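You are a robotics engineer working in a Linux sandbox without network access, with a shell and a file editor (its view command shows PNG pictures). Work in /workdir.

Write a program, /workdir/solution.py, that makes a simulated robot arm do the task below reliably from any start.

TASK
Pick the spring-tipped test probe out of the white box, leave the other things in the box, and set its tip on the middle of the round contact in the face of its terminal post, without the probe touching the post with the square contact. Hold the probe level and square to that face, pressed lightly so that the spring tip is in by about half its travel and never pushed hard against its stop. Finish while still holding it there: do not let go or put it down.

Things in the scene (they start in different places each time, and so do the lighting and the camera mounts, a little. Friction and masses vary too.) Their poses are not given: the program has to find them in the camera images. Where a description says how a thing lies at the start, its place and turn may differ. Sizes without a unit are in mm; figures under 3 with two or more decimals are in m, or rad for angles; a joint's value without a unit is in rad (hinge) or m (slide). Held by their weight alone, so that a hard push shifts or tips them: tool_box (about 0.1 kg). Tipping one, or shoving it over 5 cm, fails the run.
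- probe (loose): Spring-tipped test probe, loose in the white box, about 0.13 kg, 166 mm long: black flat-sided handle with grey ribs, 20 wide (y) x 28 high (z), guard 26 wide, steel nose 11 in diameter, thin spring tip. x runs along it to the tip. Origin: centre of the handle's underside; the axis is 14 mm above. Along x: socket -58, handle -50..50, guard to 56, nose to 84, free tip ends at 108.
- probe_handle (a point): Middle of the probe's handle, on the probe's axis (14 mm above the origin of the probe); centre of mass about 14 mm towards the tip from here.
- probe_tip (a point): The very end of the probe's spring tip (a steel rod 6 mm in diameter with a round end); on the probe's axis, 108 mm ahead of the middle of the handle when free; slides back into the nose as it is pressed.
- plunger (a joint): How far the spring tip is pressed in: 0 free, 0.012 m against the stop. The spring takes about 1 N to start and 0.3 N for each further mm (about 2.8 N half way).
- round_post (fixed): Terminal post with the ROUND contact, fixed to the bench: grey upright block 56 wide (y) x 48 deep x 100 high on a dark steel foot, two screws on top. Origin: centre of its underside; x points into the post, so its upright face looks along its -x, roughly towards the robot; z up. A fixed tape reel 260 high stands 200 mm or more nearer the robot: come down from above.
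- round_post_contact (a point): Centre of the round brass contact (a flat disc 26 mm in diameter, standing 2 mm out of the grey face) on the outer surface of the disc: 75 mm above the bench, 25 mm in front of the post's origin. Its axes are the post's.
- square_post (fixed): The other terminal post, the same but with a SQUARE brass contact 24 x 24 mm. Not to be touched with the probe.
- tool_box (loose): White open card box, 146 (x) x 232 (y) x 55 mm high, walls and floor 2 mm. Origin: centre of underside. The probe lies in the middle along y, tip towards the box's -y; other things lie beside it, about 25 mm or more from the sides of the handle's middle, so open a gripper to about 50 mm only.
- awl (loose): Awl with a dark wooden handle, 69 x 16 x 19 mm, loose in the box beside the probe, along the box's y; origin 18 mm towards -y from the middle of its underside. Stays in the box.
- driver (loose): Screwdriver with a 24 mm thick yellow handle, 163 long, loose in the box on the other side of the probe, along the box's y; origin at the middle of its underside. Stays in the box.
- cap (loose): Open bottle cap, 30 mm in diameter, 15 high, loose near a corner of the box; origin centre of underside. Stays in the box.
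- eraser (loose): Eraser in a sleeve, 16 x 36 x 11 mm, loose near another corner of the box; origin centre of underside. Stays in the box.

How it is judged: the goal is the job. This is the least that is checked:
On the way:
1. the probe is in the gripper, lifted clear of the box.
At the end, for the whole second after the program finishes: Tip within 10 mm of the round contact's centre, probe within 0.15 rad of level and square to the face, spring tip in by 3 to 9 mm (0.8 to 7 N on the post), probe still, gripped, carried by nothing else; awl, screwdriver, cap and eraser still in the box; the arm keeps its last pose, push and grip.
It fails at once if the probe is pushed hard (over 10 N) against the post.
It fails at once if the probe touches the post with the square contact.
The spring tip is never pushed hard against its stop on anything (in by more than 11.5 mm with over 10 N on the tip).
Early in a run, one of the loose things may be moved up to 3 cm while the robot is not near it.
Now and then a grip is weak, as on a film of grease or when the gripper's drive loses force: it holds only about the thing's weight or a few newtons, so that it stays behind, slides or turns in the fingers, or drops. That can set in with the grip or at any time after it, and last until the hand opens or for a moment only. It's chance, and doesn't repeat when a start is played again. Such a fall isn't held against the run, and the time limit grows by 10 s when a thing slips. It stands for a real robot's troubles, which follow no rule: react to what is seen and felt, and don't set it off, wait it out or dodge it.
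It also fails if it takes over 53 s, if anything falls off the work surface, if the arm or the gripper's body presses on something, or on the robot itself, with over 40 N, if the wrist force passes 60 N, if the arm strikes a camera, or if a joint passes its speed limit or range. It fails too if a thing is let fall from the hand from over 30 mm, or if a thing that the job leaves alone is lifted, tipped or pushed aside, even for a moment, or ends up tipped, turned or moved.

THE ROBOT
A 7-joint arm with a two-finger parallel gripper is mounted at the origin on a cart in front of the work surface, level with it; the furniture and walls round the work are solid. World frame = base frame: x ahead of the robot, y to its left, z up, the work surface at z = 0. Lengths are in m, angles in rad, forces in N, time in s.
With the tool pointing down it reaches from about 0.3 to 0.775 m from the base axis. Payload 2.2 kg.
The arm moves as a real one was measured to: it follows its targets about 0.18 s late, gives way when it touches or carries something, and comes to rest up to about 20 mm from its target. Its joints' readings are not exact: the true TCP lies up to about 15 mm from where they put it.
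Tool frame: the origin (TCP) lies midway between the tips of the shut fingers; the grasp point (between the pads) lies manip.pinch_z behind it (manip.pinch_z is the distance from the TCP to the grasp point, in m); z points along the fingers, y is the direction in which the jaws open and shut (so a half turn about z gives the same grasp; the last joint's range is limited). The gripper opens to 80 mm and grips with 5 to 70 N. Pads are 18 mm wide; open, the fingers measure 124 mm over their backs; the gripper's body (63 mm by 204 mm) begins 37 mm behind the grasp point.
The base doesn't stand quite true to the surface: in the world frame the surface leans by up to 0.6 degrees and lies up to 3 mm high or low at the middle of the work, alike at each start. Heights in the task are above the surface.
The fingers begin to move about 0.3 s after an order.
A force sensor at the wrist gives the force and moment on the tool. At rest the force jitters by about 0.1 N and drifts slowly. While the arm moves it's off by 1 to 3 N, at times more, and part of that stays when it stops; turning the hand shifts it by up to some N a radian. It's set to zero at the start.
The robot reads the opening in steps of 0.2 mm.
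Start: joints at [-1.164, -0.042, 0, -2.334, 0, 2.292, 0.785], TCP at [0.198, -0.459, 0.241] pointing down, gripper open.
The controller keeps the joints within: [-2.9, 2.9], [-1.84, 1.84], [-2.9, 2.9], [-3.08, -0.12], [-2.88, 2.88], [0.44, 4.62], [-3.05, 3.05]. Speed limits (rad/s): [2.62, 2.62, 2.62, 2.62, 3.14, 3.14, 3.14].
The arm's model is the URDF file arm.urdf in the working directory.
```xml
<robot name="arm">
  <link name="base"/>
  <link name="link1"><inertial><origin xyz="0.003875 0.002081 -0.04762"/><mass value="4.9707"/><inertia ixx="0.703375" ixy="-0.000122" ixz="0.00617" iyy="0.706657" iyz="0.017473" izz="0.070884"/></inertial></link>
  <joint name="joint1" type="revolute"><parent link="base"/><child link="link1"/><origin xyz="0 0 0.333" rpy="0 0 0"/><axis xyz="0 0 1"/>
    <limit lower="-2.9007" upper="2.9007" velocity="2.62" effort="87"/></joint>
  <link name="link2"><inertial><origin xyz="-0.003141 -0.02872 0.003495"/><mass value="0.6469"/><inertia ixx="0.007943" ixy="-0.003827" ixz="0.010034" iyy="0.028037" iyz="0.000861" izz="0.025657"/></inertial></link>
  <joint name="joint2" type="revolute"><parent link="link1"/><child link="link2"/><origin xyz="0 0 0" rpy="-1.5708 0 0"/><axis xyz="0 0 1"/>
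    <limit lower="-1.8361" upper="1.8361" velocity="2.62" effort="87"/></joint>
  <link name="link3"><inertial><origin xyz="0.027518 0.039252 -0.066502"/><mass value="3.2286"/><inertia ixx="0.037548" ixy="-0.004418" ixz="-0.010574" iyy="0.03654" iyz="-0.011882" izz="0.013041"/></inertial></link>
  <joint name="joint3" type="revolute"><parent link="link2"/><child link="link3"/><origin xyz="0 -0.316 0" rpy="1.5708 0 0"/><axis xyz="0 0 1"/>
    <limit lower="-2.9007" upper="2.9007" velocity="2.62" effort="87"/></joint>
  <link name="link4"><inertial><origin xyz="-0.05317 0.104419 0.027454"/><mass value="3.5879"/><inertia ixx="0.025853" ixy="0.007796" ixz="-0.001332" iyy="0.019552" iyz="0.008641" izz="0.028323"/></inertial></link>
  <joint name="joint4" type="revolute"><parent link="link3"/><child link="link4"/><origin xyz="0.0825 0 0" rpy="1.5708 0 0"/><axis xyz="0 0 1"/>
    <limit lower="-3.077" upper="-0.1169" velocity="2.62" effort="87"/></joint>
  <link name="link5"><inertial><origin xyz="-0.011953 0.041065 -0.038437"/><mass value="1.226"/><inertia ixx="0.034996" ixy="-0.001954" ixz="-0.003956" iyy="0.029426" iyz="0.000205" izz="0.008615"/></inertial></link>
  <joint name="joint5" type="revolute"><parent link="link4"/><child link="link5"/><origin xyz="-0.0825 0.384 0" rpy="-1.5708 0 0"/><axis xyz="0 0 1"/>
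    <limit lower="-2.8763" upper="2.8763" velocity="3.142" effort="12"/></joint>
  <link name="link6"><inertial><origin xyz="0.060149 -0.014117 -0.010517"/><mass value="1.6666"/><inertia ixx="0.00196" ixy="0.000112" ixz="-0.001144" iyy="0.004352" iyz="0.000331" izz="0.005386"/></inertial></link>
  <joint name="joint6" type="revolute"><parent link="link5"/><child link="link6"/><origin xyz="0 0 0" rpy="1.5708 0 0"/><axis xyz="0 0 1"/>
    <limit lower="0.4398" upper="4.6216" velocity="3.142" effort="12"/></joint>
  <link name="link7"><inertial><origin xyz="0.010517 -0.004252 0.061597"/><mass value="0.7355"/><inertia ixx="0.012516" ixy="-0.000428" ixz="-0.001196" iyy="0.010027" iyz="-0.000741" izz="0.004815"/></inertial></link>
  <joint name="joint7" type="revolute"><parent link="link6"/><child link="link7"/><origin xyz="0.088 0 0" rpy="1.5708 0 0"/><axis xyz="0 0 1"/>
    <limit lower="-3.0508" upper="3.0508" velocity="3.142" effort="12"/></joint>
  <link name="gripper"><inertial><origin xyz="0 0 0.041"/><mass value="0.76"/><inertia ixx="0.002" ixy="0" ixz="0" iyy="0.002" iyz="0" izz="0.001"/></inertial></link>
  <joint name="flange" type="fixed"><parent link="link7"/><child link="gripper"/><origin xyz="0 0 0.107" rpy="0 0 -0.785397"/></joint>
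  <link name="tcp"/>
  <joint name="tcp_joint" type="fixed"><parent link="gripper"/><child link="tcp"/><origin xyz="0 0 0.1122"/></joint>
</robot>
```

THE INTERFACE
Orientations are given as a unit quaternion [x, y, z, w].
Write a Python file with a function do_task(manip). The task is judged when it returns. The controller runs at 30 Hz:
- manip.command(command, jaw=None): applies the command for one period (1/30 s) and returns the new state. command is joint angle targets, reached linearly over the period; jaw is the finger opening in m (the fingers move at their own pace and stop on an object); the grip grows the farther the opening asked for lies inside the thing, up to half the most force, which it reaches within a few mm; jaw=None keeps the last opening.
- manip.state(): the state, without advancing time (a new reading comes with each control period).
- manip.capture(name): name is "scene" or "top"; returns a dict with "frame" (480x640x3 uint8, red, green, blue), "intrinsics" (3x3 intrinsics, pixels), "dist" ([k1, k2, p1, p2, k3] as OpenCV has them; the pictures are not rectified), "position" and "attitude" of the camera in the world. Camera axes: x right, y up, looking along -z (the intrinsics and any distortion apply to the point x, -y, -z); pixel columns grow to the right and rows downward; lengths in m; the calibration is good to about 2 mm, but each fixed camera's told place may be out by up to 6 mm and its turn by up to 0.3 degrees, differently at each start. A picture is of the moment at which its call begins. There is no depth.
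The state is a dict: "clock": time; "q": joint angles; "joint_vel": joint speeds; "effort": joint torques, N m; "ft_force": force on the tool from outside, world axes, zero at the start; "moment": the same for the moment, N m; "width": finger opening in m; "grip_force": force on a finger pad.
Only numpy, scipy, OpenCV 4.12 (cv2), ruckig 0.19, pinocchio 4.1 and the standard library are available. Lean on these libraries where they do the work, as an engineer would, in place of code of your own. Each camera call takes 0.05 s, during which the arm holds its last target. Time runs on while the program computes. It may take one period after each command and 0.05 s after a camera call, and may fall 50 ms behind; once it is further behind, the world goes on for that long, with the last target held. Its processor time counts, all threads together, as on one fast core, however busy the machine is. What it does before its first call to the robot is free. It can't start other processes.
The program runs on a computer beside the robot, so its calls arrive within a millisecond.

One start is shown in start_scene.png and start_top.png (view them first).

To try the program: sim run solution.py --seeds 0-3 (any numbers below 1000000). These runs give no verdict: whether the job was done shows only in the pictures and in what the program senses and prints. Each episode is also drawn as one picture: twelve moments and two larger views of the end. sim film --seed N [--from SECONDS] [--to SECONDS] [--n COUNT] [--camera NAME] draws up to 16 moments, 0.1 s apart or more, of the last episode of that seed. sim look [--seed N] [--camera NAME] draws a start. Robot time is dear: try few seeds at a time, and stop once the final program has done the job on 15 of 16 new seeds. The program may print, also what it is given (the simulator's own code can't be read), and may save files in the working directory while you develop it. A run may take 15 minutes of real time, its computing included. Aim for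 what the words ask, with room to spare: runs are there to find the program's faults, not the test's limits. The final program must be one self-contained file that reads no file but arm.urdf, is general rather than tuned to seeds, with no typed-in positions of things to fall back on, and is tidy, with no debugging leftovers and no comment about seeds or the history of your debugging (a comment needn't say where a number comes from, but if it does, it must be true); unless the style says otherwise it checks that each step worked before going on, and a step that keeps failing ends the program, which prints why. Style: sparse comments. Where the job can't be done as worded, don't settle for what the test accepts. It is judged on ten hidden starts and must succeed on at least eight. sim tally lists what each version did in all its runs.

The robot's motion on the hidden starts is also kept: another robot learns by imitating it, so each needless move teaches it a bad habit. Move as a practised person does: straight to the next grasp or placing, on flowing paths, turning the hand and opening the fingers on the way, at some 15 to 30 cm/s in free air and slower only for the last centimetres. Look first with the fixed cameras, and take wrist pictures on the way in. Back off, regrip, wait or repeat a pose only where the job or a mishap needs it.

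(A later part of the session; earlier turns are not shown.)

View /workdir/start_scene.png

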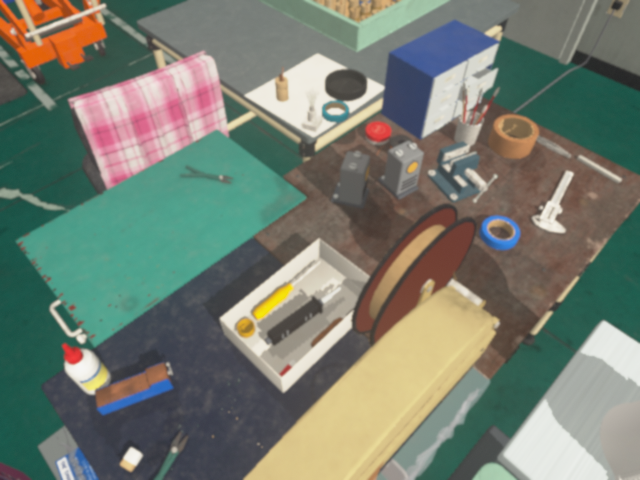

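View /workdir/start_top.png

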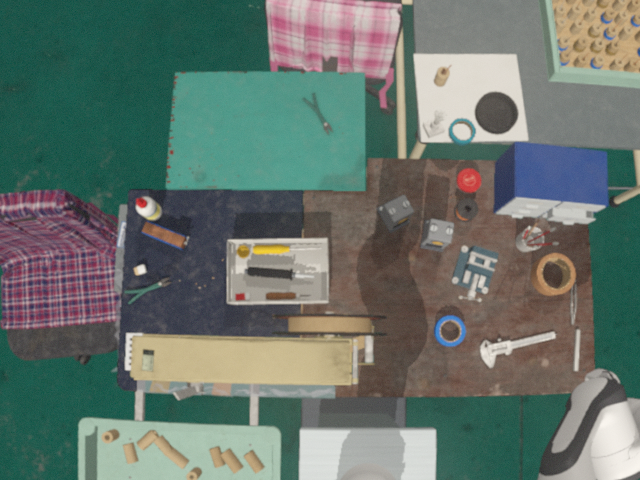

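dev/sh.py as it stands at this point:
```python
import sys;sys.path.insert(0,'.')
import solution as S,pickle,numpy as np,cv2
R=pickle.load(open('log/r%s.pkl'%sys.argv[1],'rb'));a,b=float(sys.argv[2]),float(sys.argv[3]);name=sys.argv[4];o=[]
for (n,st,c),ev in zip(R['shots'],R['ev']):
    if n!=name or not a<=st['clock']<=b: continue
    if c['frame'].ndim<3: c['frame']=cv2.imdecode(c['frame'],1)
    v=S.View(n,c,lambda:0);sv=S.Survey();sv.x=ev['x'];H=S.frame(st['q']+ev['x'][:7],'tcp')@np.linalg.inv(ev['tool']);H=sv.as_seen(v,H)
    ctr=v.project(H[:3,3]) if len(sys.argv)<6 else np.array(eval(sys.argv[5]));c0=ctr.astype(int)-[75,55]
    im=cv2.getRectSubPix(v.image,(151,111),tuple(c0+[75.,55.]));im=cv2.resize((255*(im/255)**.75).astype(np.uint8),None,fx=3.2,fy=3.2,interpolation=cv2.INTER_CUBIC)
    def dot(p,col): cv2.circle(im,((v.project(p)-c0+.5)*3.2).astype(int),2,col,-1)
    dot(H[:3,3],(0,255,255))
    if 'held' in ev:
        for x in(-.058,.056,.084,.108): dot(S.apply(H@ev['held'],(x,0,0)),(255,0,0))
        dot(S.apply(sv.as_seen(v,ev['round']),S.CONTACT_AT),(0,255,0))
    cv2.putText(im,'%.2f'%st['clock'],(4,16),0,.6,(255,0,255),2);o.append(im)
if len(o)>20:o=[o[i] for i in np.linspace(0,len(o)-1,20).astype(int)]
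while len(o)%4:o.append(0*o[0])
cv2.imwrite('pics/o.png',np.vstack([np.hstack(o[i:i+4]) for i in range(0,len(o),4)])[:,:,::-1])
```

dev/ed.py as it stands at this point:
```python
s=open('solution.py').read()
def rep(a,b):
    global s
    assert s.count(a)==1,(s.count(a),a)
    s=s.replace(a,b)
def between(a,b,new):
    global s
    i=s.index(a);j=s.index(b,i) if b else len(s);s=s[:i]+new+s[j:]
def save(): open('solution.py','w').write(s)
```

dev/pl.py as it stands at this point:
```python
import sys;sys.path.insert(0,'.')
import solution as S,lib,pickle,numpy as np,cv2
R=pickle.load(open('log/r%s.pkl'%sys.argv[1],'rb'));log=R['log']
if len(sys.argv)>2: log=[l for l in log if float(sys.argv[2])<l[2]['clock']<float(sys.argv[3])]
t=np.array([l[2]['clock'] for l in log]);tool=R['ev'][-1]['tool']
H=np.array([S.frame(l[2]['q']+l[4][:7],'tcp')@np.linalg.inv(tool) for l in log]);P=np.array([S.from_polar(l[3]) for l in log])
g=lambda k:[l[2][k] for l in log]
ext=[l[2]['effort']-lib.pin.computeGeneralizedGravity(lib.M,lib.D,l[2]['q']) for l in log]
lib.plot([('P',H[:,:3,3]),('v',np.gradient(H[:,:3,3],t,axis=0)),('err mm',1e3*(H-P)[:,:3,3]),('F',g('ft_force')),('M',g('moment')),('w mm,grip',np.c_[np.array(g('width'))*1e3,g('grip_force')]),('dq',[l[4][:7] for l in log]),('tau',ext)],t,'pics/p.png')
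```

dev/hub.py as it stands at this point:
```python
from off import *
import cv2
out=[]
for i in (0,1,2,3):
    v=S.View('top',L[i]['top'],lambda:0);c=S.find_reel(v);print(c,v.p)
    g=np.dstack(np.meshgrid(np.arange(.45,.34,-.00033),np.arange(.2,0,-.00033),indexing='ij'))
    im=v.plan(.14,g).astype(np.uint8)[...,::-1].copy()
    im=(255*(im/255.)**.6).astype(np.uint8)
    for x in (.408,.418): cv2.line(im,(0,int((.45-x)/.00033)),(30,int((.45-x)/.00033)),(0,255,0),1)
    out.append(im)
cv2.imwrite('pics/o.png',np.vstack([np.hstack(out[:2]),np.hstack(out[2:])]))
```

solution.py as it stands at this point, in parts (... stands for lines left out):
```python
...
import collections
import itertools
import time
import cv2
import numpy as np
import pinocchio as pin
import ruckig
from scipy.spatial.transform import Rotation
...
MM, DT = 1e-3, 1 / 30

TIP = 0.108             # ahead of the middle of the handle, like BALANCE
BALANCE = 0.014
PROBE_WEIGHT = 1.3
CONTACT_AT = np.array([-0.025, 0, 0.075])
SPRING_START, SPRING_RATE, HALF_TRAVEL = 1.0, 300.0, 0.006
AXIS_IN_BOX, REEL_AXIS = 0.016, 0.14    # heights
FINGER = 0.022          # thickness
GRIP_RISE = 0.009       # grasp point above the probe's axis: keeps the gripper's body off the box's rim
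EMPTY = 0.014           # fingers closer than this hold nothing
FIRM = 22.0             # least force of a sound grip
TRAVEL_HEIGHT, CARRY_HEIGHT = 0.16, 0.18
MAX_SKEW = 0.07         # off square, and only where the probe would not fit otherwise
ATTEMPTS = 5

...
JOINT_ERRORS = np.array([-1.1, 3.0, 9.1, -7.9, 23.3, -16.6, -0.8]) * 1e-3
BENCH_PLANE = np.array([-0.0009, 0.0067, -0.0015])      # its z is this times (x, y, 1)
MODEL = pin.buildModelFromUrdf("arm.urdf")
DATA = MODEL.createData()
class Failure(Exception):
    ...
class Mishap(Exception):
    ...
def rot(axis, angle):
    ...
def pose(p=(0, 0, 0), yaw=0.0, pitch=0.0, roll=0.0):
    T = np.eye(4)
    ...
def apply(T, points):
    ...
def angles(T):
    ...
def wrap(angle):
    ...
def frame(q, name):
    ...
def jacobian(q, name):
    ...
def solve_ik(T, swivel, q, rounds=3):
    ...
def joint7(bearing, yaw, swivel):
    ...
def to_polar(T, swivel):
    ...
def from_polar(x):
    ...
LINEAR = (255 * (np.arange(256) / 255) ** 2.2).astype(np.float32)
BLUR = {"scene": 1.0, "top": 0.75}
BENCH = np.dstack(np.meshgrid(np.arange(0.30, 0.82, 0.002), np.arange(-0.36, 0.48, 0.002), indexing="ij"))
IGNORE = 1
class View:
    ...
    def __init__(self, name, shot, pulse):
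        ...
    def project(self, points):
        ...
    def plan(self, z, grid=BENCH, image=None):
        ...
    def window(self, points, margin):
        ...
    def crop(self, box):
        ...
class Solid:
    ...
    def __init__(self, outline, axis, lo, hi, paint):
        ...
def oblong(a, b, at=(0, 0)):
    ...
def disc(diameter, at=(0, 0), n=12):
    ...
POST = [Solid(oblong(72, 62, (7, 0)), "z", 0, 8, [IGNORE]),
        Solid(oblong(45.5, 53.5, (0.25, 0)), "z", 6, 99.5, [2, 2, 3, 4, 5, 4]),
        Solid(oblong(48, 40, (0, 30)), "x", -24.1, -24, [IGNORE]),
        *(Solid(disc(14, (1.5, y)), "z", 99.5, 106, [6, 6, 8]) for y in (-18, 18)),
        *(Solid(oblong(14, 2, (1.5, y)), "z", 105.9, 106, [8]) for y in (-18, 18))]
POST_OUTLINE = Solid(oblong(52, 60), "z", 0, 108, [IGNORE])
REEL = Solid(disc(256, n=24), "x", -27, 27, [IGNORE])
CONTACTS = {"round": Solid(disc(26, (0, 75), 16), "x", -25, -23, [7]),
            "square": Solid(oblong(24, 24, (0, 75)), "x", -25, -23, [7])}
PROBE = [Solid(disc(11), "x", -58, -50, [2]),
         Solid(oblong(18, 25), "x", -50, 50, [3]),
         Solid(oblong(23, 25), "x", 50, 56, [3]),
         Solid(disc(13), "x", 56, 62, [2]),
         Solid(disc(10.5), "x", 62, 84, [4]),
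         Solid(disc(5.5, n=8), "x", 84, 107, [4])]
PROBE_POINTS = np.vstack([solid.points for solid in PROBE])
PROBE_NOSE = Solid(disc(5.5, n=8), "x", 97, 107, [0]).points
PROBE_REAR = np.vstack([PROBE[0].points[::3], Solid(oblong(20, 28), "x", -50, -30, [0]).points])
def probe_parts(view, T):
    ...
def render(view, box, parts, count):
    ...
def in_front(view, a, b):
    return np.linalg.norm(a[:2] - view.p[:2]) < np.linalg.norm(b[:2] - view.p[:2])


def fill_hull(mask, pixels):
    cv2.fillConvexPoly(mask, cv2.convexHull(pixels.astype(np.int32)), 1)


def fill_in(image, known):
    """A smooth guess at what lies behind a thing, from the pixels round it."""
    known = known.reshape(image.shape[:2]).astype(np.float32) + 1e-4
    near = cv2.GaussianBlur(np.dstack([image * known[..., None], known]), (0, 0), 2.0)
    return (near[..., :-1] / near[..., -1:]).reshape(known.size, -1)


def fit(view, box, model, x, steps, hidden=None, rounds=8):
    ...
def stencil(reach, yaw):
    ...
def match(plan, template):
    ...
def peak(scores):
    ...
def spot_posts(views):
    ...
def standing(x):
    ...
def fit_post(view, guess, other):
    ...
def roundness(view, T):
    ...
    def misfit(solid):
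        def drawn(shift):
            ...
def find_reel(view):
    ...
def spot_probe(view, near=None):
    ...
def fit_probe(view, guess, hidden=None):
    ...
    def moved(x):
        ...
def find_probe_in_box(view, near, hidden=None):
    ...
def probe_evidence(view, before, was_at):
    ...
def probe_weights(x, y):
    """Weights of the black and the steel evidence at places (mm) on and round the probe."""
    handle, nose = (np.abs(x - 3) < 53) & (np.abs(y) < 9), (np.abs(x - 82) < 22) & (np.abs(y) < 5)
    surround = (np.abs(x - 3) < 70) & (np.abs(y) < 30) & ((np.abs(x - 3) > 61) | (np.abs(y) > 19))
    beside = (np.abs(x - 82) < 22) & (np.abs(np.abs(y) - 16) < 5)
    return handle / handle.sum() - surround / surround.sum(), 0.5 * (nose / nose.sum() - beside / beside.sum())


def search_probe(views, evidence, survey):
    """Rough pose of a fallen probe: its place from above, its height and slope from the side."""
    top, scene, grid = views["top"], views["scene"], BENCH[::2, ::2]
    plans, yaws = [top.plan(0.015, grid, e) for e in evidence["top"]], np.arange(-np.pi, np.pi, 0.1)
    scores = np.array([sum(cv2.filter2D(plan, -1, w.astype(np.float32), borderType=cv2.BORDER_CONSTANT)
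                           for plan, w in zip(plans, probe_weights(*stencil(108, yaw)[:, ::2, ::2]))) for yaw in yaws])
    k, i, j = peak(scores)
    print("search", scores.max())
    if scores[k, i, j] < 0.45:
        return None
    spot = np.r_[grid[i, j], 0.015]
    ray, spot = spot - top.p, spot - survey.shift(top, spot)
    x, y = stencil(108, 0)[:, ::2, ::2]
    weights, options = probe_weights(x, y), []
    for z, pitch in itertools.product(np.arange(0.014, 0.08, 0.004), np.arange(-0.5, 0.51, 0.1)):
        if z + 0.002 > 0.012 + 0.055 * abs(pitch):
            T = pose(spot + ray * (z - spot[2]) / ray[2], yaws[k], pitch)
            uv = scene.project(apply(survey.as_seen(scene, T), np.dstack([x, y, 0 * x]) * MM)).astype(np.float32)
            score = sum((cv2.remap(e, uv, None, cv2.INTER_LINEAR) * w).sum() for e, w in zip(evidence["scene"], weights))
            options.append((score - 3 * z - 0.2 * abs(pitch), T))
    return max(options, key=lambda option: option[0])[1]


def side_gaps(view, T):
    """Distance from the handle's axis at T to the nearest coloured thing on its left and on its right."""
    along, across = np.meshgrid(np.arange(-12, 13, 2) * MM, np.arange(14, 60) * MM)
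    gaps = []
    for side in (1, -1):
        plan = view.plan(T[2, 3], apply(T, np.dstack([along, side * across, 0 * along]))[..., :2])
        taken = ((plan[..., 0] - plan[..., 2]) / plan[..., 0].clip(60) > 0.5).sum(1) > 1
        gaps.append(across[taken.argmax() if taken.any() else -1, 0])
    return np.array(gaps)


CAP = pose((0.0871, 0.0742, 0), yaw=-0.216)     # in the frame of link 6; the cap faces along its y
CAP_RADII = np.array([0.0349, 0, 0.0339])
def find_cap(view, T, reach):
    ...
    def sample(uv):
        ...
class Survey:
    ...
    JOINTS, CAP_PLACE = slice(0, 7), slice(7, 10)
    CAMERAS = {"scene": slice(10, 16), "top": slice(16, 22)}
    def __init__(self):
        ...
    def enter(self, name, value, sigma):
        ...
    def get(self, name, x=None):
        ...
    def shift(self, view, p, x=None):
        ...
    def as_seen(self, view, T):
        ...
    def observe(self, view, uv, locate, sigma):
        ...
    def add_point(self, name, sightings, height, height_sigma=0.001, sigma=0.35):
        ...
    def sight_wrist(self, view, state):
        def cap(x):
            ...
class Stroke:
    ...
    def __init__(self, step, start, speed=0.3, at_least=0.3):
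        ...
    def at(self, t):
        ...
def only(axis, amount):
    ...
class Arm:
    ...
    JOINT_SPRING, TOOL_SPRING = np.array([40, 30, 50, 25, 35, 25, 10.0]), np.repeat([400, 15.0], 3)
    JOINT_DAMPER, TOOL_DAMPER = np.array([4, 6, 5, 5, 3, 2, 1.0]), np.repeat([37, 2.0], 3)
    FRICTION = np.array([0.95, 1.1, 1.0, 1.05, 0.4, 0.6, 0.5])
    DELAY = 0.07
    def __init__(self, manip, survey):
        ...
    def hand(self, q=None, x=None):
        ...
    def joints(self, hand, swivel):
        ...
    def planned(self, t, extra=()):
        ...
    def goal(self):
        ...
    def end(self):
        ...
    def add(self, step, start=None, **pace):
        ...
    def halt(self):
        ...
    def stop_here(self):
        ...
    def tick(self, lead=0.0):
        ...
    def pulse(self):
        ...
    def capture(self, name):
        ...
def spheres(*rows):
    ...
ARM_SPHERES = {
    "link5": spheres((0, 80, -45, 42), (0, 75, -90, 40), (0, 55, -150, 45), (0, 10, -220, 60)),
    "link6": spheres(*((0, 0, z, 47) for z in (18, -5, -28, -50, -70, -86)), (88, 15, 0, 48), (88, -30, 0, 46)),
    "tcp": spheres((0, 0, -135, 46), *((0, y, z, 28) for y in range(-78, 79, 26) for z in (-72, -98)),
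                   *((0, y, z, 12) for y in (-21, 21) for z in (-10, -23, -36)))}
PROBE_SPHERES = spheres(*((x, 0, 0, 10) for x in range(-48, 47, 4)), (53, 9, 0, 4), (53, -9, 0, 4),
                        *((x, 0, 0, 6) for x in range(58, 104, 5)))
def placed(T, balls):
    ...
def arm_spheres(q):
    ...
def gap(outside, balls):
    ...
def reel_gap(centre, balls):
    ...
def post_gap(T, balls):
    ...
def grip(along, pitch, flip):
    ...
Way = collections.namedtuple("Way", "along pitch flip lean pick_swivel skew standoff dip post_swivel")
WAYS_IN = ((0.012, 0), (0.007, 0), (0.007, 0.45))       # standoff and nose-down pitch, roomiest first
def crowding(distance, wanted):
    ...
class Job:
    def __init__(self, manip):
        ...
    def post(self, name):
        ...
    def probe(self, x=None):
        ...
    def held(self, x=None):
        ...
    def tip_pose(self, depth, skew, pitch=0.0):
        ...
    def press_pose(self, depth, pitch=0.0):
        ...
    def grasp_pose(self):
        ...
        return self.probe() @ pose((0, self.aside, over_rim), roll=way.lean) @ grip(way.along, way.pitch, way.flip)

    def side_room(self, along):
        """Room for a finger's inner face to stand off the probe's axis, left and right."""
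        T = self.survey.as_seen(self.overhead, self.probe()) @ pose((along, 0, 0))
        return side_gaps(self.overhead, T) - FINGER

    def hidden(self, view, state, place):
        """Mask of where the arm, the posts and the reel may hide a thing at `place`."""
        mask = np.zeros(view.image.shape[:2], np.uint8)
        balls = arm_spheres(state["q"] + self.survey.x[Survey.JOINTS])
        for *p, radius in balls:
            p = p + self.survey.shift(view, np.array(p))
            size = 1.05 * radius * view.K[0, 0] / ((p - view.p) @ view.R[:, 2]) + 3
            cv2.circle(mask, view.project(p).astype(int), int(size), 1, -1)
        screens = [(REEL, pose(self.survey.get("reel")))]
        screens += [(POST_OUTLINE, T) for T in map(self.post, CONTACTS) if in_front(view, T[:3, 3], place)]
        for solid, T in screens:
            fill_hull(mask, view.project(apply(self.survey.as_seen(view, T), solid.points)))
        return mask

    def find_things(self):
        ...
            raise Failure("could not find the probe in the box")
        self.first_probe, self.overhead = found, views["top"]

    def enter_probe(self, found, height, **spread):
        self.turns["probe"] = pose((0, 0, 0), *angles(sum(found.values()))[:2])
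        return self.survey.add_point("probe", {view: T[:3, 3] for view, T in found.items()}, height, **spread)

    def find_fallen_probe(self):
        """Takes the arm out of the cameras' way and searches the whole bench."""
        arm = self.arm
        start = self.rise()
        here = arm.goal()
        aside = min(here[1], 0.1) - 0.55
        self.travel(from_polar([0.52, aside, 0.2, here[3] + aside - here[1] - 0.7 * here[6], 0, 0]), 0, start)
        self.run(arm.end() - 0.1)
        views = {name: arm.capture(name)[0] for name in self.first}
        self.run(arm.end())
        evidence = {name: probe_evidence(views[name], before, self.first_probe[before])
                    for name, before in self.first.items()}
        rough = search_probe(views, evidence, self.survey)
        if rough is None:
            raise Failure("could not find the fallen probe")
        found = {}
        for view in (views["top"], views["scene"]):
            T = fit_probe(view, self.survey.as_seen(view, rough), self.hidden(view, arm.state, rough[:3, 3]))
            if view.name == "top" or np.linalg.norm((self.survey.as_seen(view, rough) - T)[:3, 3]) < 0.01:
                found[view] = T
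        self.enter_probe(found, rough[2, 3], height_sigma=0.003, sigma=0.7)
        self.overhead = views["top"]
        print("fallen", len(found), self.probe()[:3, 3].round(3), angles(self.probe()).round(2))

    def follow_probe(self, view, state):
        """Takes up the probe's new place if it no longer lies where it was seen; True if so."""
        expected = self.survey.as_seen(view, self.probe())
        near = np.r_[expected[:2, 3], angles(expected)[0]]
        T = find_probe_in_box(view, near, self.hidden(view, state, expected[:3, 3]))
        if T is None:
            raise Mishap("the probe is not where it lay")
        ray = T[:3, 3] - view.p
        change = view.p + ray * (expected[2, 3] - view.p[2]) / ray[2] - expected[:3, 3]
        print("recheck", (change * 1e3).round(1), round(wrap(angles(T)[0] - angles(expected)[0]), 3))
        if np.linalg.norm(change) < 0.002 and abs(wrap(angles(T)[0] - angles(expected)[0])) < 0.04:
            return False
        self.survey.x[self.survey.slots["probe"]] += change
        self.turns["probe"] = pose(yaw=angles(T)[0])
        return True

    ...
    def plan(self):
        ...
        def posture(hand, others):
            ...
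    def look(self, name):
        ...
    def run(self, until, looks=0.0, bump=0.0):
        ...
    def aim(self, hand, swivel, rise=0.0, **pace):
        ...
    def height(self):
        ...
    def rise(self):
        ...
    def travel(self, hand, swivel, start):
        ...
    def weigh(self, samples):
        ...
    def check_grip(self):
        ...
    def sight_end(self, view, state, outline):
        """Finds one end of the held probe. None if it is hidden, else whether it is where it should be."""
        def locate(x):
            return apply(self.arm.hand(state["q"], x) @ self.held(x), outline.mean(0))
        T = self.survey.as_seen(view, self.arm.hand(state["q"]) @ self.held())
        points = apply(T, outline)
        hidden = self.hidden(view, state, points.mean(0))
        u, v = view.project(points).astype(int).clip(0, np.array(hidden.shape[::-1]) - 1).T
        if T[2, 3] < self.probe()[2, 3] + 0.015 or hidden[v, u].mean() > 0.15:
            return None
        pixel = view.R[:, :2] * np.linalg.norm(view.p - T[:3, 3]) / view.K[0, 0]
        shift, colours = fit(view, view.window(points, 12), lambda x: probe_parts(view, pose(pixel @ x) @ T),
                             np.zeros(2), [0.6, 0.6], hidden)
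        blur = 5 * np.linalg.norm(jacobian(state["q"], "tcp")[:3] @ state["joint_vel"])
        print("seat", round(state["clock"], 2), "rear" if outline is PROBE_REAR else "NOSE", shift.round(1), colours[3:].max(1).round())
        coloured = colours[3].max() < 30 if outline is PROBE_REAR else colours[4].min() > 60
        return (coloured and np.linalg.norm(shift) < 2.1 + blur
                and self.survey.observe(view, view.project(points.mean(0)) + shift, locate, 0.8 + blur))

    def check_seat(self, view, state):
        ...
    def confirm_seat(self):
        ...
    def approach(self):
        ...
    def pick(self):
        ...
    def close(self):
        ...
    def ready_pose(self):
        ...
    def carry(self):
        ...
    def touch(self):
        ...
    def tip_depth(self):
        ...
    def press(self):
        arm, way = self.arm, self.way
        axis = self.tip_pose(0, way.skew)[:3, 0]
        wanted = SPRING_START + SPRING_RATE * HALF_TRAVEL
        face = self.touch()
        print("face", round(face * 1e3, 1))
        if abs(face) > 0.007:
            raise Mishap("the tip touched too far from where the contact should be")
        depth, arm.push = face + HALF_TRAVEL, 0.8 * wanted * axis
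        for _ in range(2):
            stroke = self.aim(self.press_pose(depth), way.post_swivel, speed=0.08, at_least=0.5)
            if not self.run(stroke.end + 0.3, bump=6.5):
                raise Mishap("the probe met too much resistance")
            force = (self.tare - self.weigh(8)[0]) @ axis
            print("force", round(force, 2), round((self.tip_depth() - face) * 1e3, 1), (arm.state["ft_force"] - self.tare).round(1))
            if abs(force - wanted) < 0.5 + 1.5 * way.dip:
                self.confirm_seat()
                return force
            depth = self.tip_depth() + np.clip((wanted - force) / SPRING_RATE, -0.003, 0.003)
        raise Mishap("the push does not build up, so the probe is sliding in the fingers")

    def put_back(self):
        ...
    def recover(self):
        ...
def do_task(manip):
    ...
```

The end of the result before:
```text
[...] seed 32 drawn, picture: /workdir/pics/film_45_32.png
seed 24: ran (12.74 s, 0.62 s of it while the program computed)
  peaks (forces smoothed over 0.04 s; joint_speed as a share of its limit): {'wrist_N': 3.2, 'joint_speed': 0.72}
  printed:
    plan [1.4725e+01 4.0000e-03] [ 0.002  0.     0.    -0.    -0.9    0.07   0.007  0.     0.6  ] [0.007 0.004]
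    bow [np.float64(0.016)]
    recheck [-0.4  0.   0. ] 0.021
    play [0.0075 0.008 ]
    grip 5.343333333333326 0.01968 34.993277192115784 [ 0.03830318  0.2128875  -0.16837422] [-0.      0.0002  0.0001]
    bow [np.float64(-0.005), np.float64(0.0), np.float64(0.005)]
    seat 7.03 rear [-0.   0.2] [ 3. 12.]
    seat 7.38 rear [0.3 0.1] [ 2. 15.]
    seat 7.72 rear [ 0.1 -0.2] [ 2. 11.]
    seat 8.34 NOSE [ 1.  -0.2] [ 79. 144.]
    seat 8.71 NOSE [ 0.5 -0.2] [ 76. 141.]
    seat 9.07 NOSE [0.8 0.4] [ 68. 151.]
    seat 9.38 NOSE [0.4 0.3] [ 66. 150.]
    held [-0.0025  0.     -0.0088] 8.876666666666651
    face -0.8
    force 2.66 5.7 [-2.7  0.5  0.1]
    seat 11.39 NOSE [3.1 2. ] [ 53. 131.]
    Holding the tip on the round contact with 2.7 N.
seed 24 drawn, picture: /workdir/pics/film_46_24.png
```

```bash
cd /workdir && python3 dev/pl.py 32 4.5 13; cat > dev/full.py <<'E'
import sys,pickle,numpy as np,cv2
R=pickle.load(open('log/r%s.pkl'%sys.argv[1],'rb'));o=[]
S=R['shots']
for t in sys.argv[2:]:
  row=[]
  for name in('top','scene'):
    n,st,c=min((s for s in S if s[0]==name),key=lambda s:abs(s[1]['clock']-float(t)))
    f=c['frame'] if c['frame'].ndim==3 else cv2.imdecode(c['frame'],1)
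    f=f[120:380,250:600] if name=='top' else f[80:340,250:600]
    f=cv2.resize(f,None,fx=2,fy=2,interpolation=cv2.INTER_CUBIC);cv2.putText(f,'%.1f'%st['clock'],(4,20),0,.7,(255,0,255),2);row.append(f)
  o.append(np.hstack(row))
cv2.imwrite('pics/o.png',np.vstack(o)[...,::-1])
E
python3 dev/full.py 46 10.3 18.5 26.5
```

View /workdir/pics/o.png

View /workdir/pics/p.png

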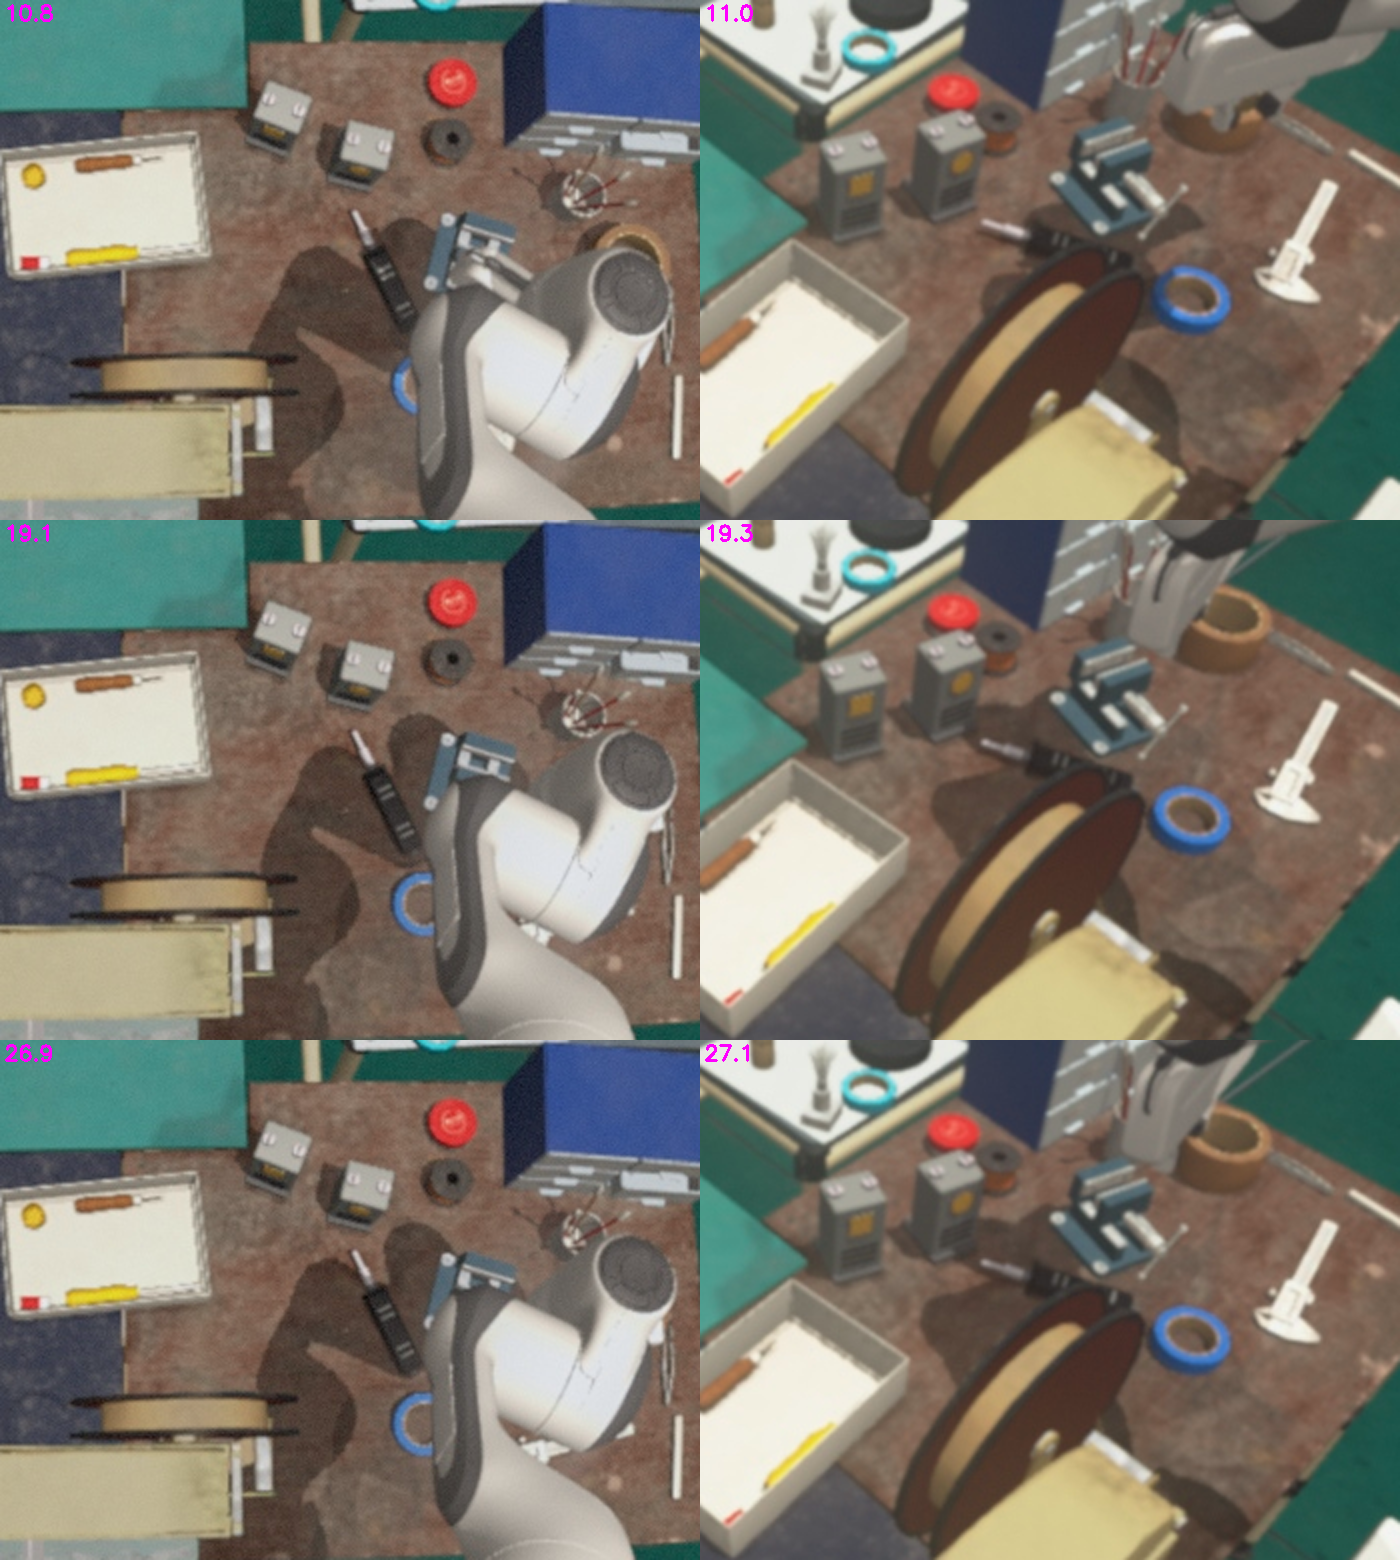

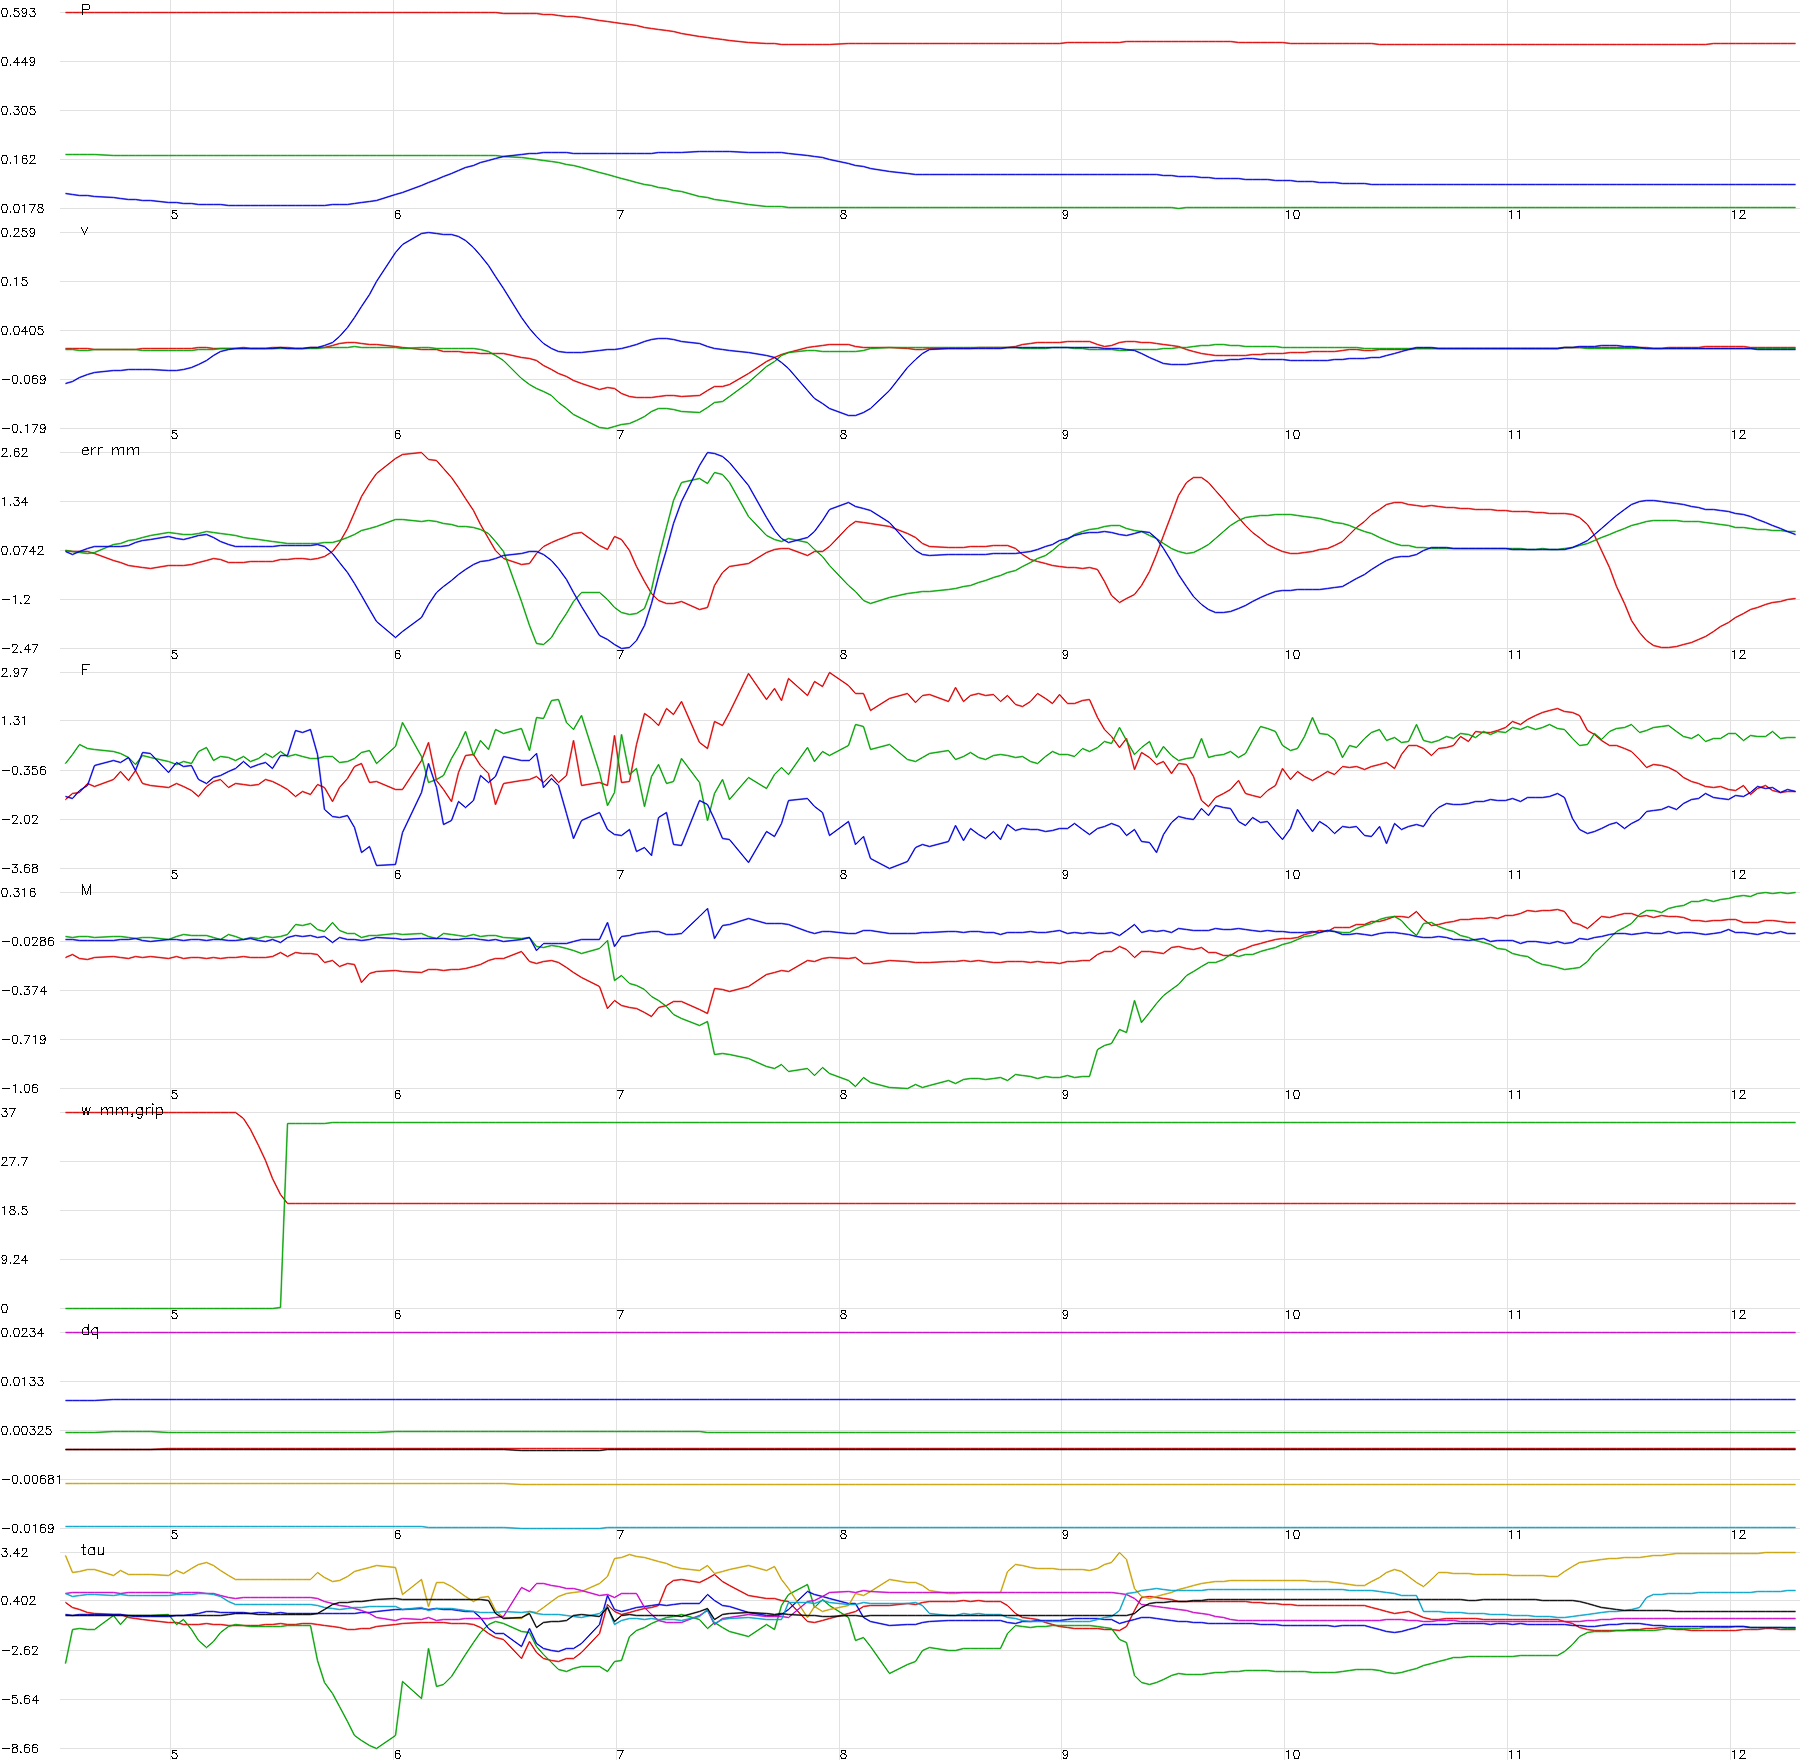

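```bash
cd /workdir && python3 dev/sh.py 32 3.4 13 scene
```

View /workdir/pics/o.png

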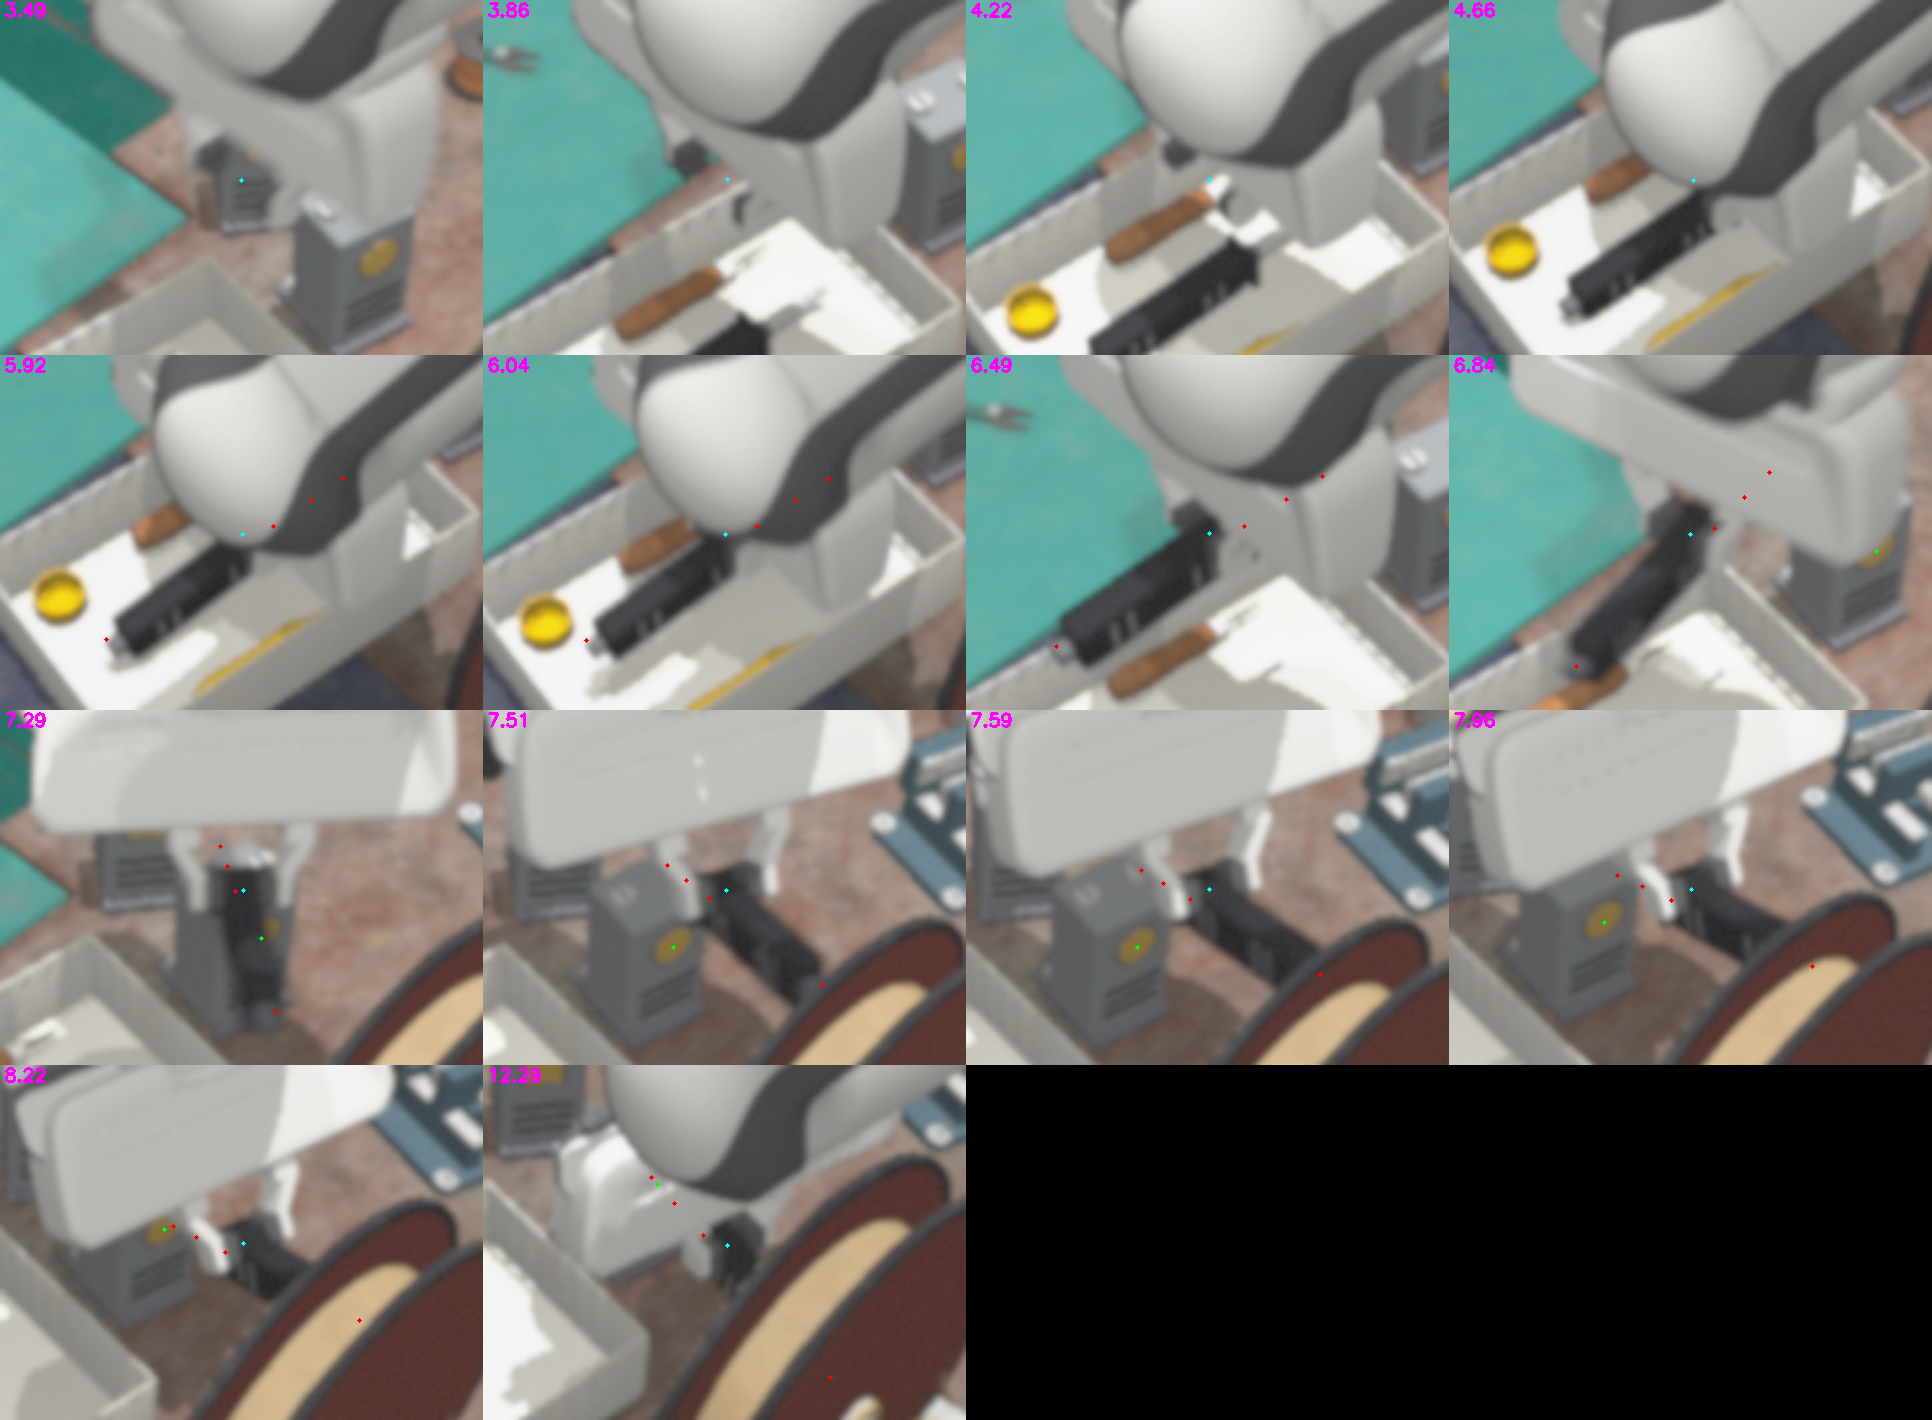

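```bash
cd /workdir && cat > /tmp/e.py <<'E'
import sys,re;sys.path.insert(0,'dev')
from ed import *
rep("GRIP_RISE = 0.009 ","GRIP_RISE = 0.008 ")
between("def search_probe(","def side_gaps(",'''def search_probe(views, evidence, hidden, survey):
    """Rough pose of a fallen probe: its place from above, its height and slope from the side."""
    top, scene, grid = views["top"], views["scene"], BENCH[::2, ::2]
    plans = [top.plan(AXIS_ON_BENCH, grid, e * (1 - hidden["top"])) for e in evidence["top"]]
    yaws = np.arange(-np.pi, np.pi, 0.1)
    scores = np.array([sum(cv2.filter2D(plan, -1, w.astype(np.float32), borderType=cv2.BORDER_CONSTANT)
                           for plan, w in zip(plans, probe_weights(*stencil(108, yaw)[:, ::2, ::2])))
                       for yaw in yaws])
    k, i, j = peak(scores)
    print("search", scores.max())
    if scores[k, i, j] < 0.45:
        return None
    spot = np.r_[grid[i, j], AXIS_ON_BENCH]
    ray, spot = spot - top.p, spot - survey.shift(top, spot)
    x, y = stencil(108, 0)[:, ::2, ::2]
    weights, options = probe_weights(x, y), []
    for z, pitch in itertools.product(np.arange(AXIS_ON_BENCH, 0.08, 0.003), np.arange(-5, 6) / 10):
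        if z >= AXIS_ON_BENCH + 0.045 * abs(pitch):
            T = pose(spot + ray * (z - spot[2]) / ray[2], yaws[k], pitch)
            uv = scene.project(apply(survey.as_seen(scene, T), np.dstack([x, y, 0 * x]) * MM)).astype(np.float32)
            unseen, *seen = (cv2.remap(e, uv, None, cv2.INTER_LINEAR) for e in (hidden["scene"], *evidence["scene"]))
            score = sum((np.where(unseen, 0.7 * (w > 0), e) * w).sum() for e, w in zip(seen, weights))
            options.append((score - 3 * z - 0.2 * abs(pitch) - 0.15 * (z > AXIS_IN_BOX + MM), T))
    return max(options, key=lambda option: option[0])[1]


''')
rep("AXIS_IN_BOX, REEL_AXIS = 0.016, 0.14    # heights","AXIS_ON_BENCH, AXIS_IN_BOX, REEL_AXIS = 0.012, 0.016, 0.14      # heights")
rep('''    def hidden(self, view, state, place):
        """Mask of where the arm, the posts and the reel may hide a thing at `place`."""''','''    def hidden(self, view, state, place=None):
        """Mask of where the arm, the posts and the reel may hide a thing at `place`, or anywhere."""''')
rep('''        screens += [(POST_OUTLINE, T) for T in map(self.post, CONTACTS) if in_front(view, T[:3, 3], place)]''','''        screens += [(POST_OUTLINE, T) for T in map(self.post, CONTACTS)
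                    if place is None or in_front(view, T[:3, 3], place)]''')
between("    def find_fallen_probe(","    def follow_probe(",'''    def find_fallen_probe(self):
        """Takes the arm out of the cameras' way and searches the whole bench."""
        arm = self.arm
        start = self.rise()
        _, bearing, _, yaw, _, _, swivel = arm.goal()
        aside = np.clip(bearing, -0.3, 0.15) - 0.7
        self.travel(from_polar([0.5, aside, TRAVEL_HEIGHT, yaw + aside - bearing - 0.7 * swivel, 0, 0]), 0, start)
        self.run(arm.end() - 0.1)
        views = {name: arm.capture(name)[0] for name in self.first}
        self.run(arm.end())
        hidden = {name: self.hidden(view, arm.state) for name, view in views.items()}
        evidence = {name: probe_evidence(views[name], before, self.first_probe[before])
                    for name, before in self.first.items()}
        rough = search_probe(views, evidence, hidden, self.survey)
        if rough is None:
            raise Failure("could not find the fallen probe")
        found = {}
        for name, view in views.items():
            guess = self.survey.as_seen(view, rough)
            T = fit_probe(view, guess, hidden[name])
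            clear = hidden_share(view, hidden[name], apply(guess, PROBE_POINTS)) < 0.15
            if name == "top" or clear and np.linalg.norm((T - guess)[:3, 3]) < 0.01:
                found[view] = T
        self.enter_probe(found, rough[2, 3], height_sigma=0.002, sigma=0.7)
        self.overhead = views["top"]
        print("fallen", len(found), self.probe()[:3, 3].round(3), angles(self.probe()).round(2), rough[2, 3])

''')
rep('''        u, v = view.project(points).astype(int).clip(0, np.array(hidden.shape[::-1]) - 1).T
        if T[2, 3] < self.probe()[2, 3] + 0.015 or hidden[v, u].mean() > 0.15:''','''        if T[2, 3] < self.probe()[2, 3] + 0.015 or hidden_share(view, hidden, points) > 0.15:''')
rep('''def fill_in(image, known):''','''def hidden_share(view, mask, points):
    u, v = view.project(points).astype(int).clip(0, np.array(mask.shape[::-1]) - 1).T
    return mask[v, u].mean()


def fill_in(image, known):''')
rep('''        depth, arm.push = face + HALF_TRAVEL, 0.8 * wanted * axis
''','''        if way.dip:
            face = face / 2 + MM        # a slanted touch says less, and the probe's rear needs the room
        depth, arm.push = face + HALF_TRAVEL + 0.5 * MM, 0.8 * wanted * axis
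''')
save()
E
python3 /tmp/e.py; cat > dev/fal.py <<'E'
import sys;sys.path.insert(0,'.')
import solution as S,pickle,numpy as np,cv2
for seed in sys.argv[1:]:
    R=pickle.load(open('log/r%s.pkl'%seed,'rb'));sh=R['shots']
    for n,st,c in sh:
        if c['frame'].ndim<3:c['frame']=cv2.imdecode(c['frame'],1)
    class F:
        pinch_z=.0088
        def state(s): return sh[0][1]
    for k in range(2,len(sh)-1):
        if sh[k][0]=='scene' and sh[k+1][0]=='top' and sh[k][1]['clock']-sh[k-1][1]['clock']>1.2 and sh[k+1][1]['clock']-sh[k][1]['clock']<.12 and sh[k][1]['grip_force']<5:
            j=S.Job(F());it=iter(sh[:2]+sh[k:k+2]);j.arm.capture=lambda n:(S.View(n,next(it)[2],lambda:0),0);j.find_things();j.survey.x[:22]=R['ev'][k]['x'][:22]
            j.run=lambda *a:0;j.travel=lambda *a:0;j.arm.state=sh[k+1][1];print(seed,sh[k][1]['clock'],end=' ');j.find_fallen_probe()
E
python3 dev/fal.py 46 45 41
```

```text
46 9.4833 search 0.70870334
fallen 1 [ 0.492 -0.164  0.009] [ 0.45 -0.    0.  ] 0.012
46 17.2333 search 1.1701
fallen 1 [ 0.488 -0.155  0.012] [ 0.36 -0.    0.  ] 0.015
46 25.3833 search 0.89719445
fallen 1 [ 0.487 -0.154  0.012] [ 0.35 -0.    0.  ] 0.015
46 33.2167 search 0.8893314
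fallen 1 [ 0.487 -0.154  0.012] [ 0.34 -0.    0.  ] 0.015
45 9.4667 search 1.1790382
fallen 1 [0.543 0.036 0.01 ] [-0.08  0.    0.  ] 0.012
41 11.7917 search 1.3127995
fallen 1 [ 0.578 -0.037  0.013] [-0.11  0.    0.  ] 0.015
```

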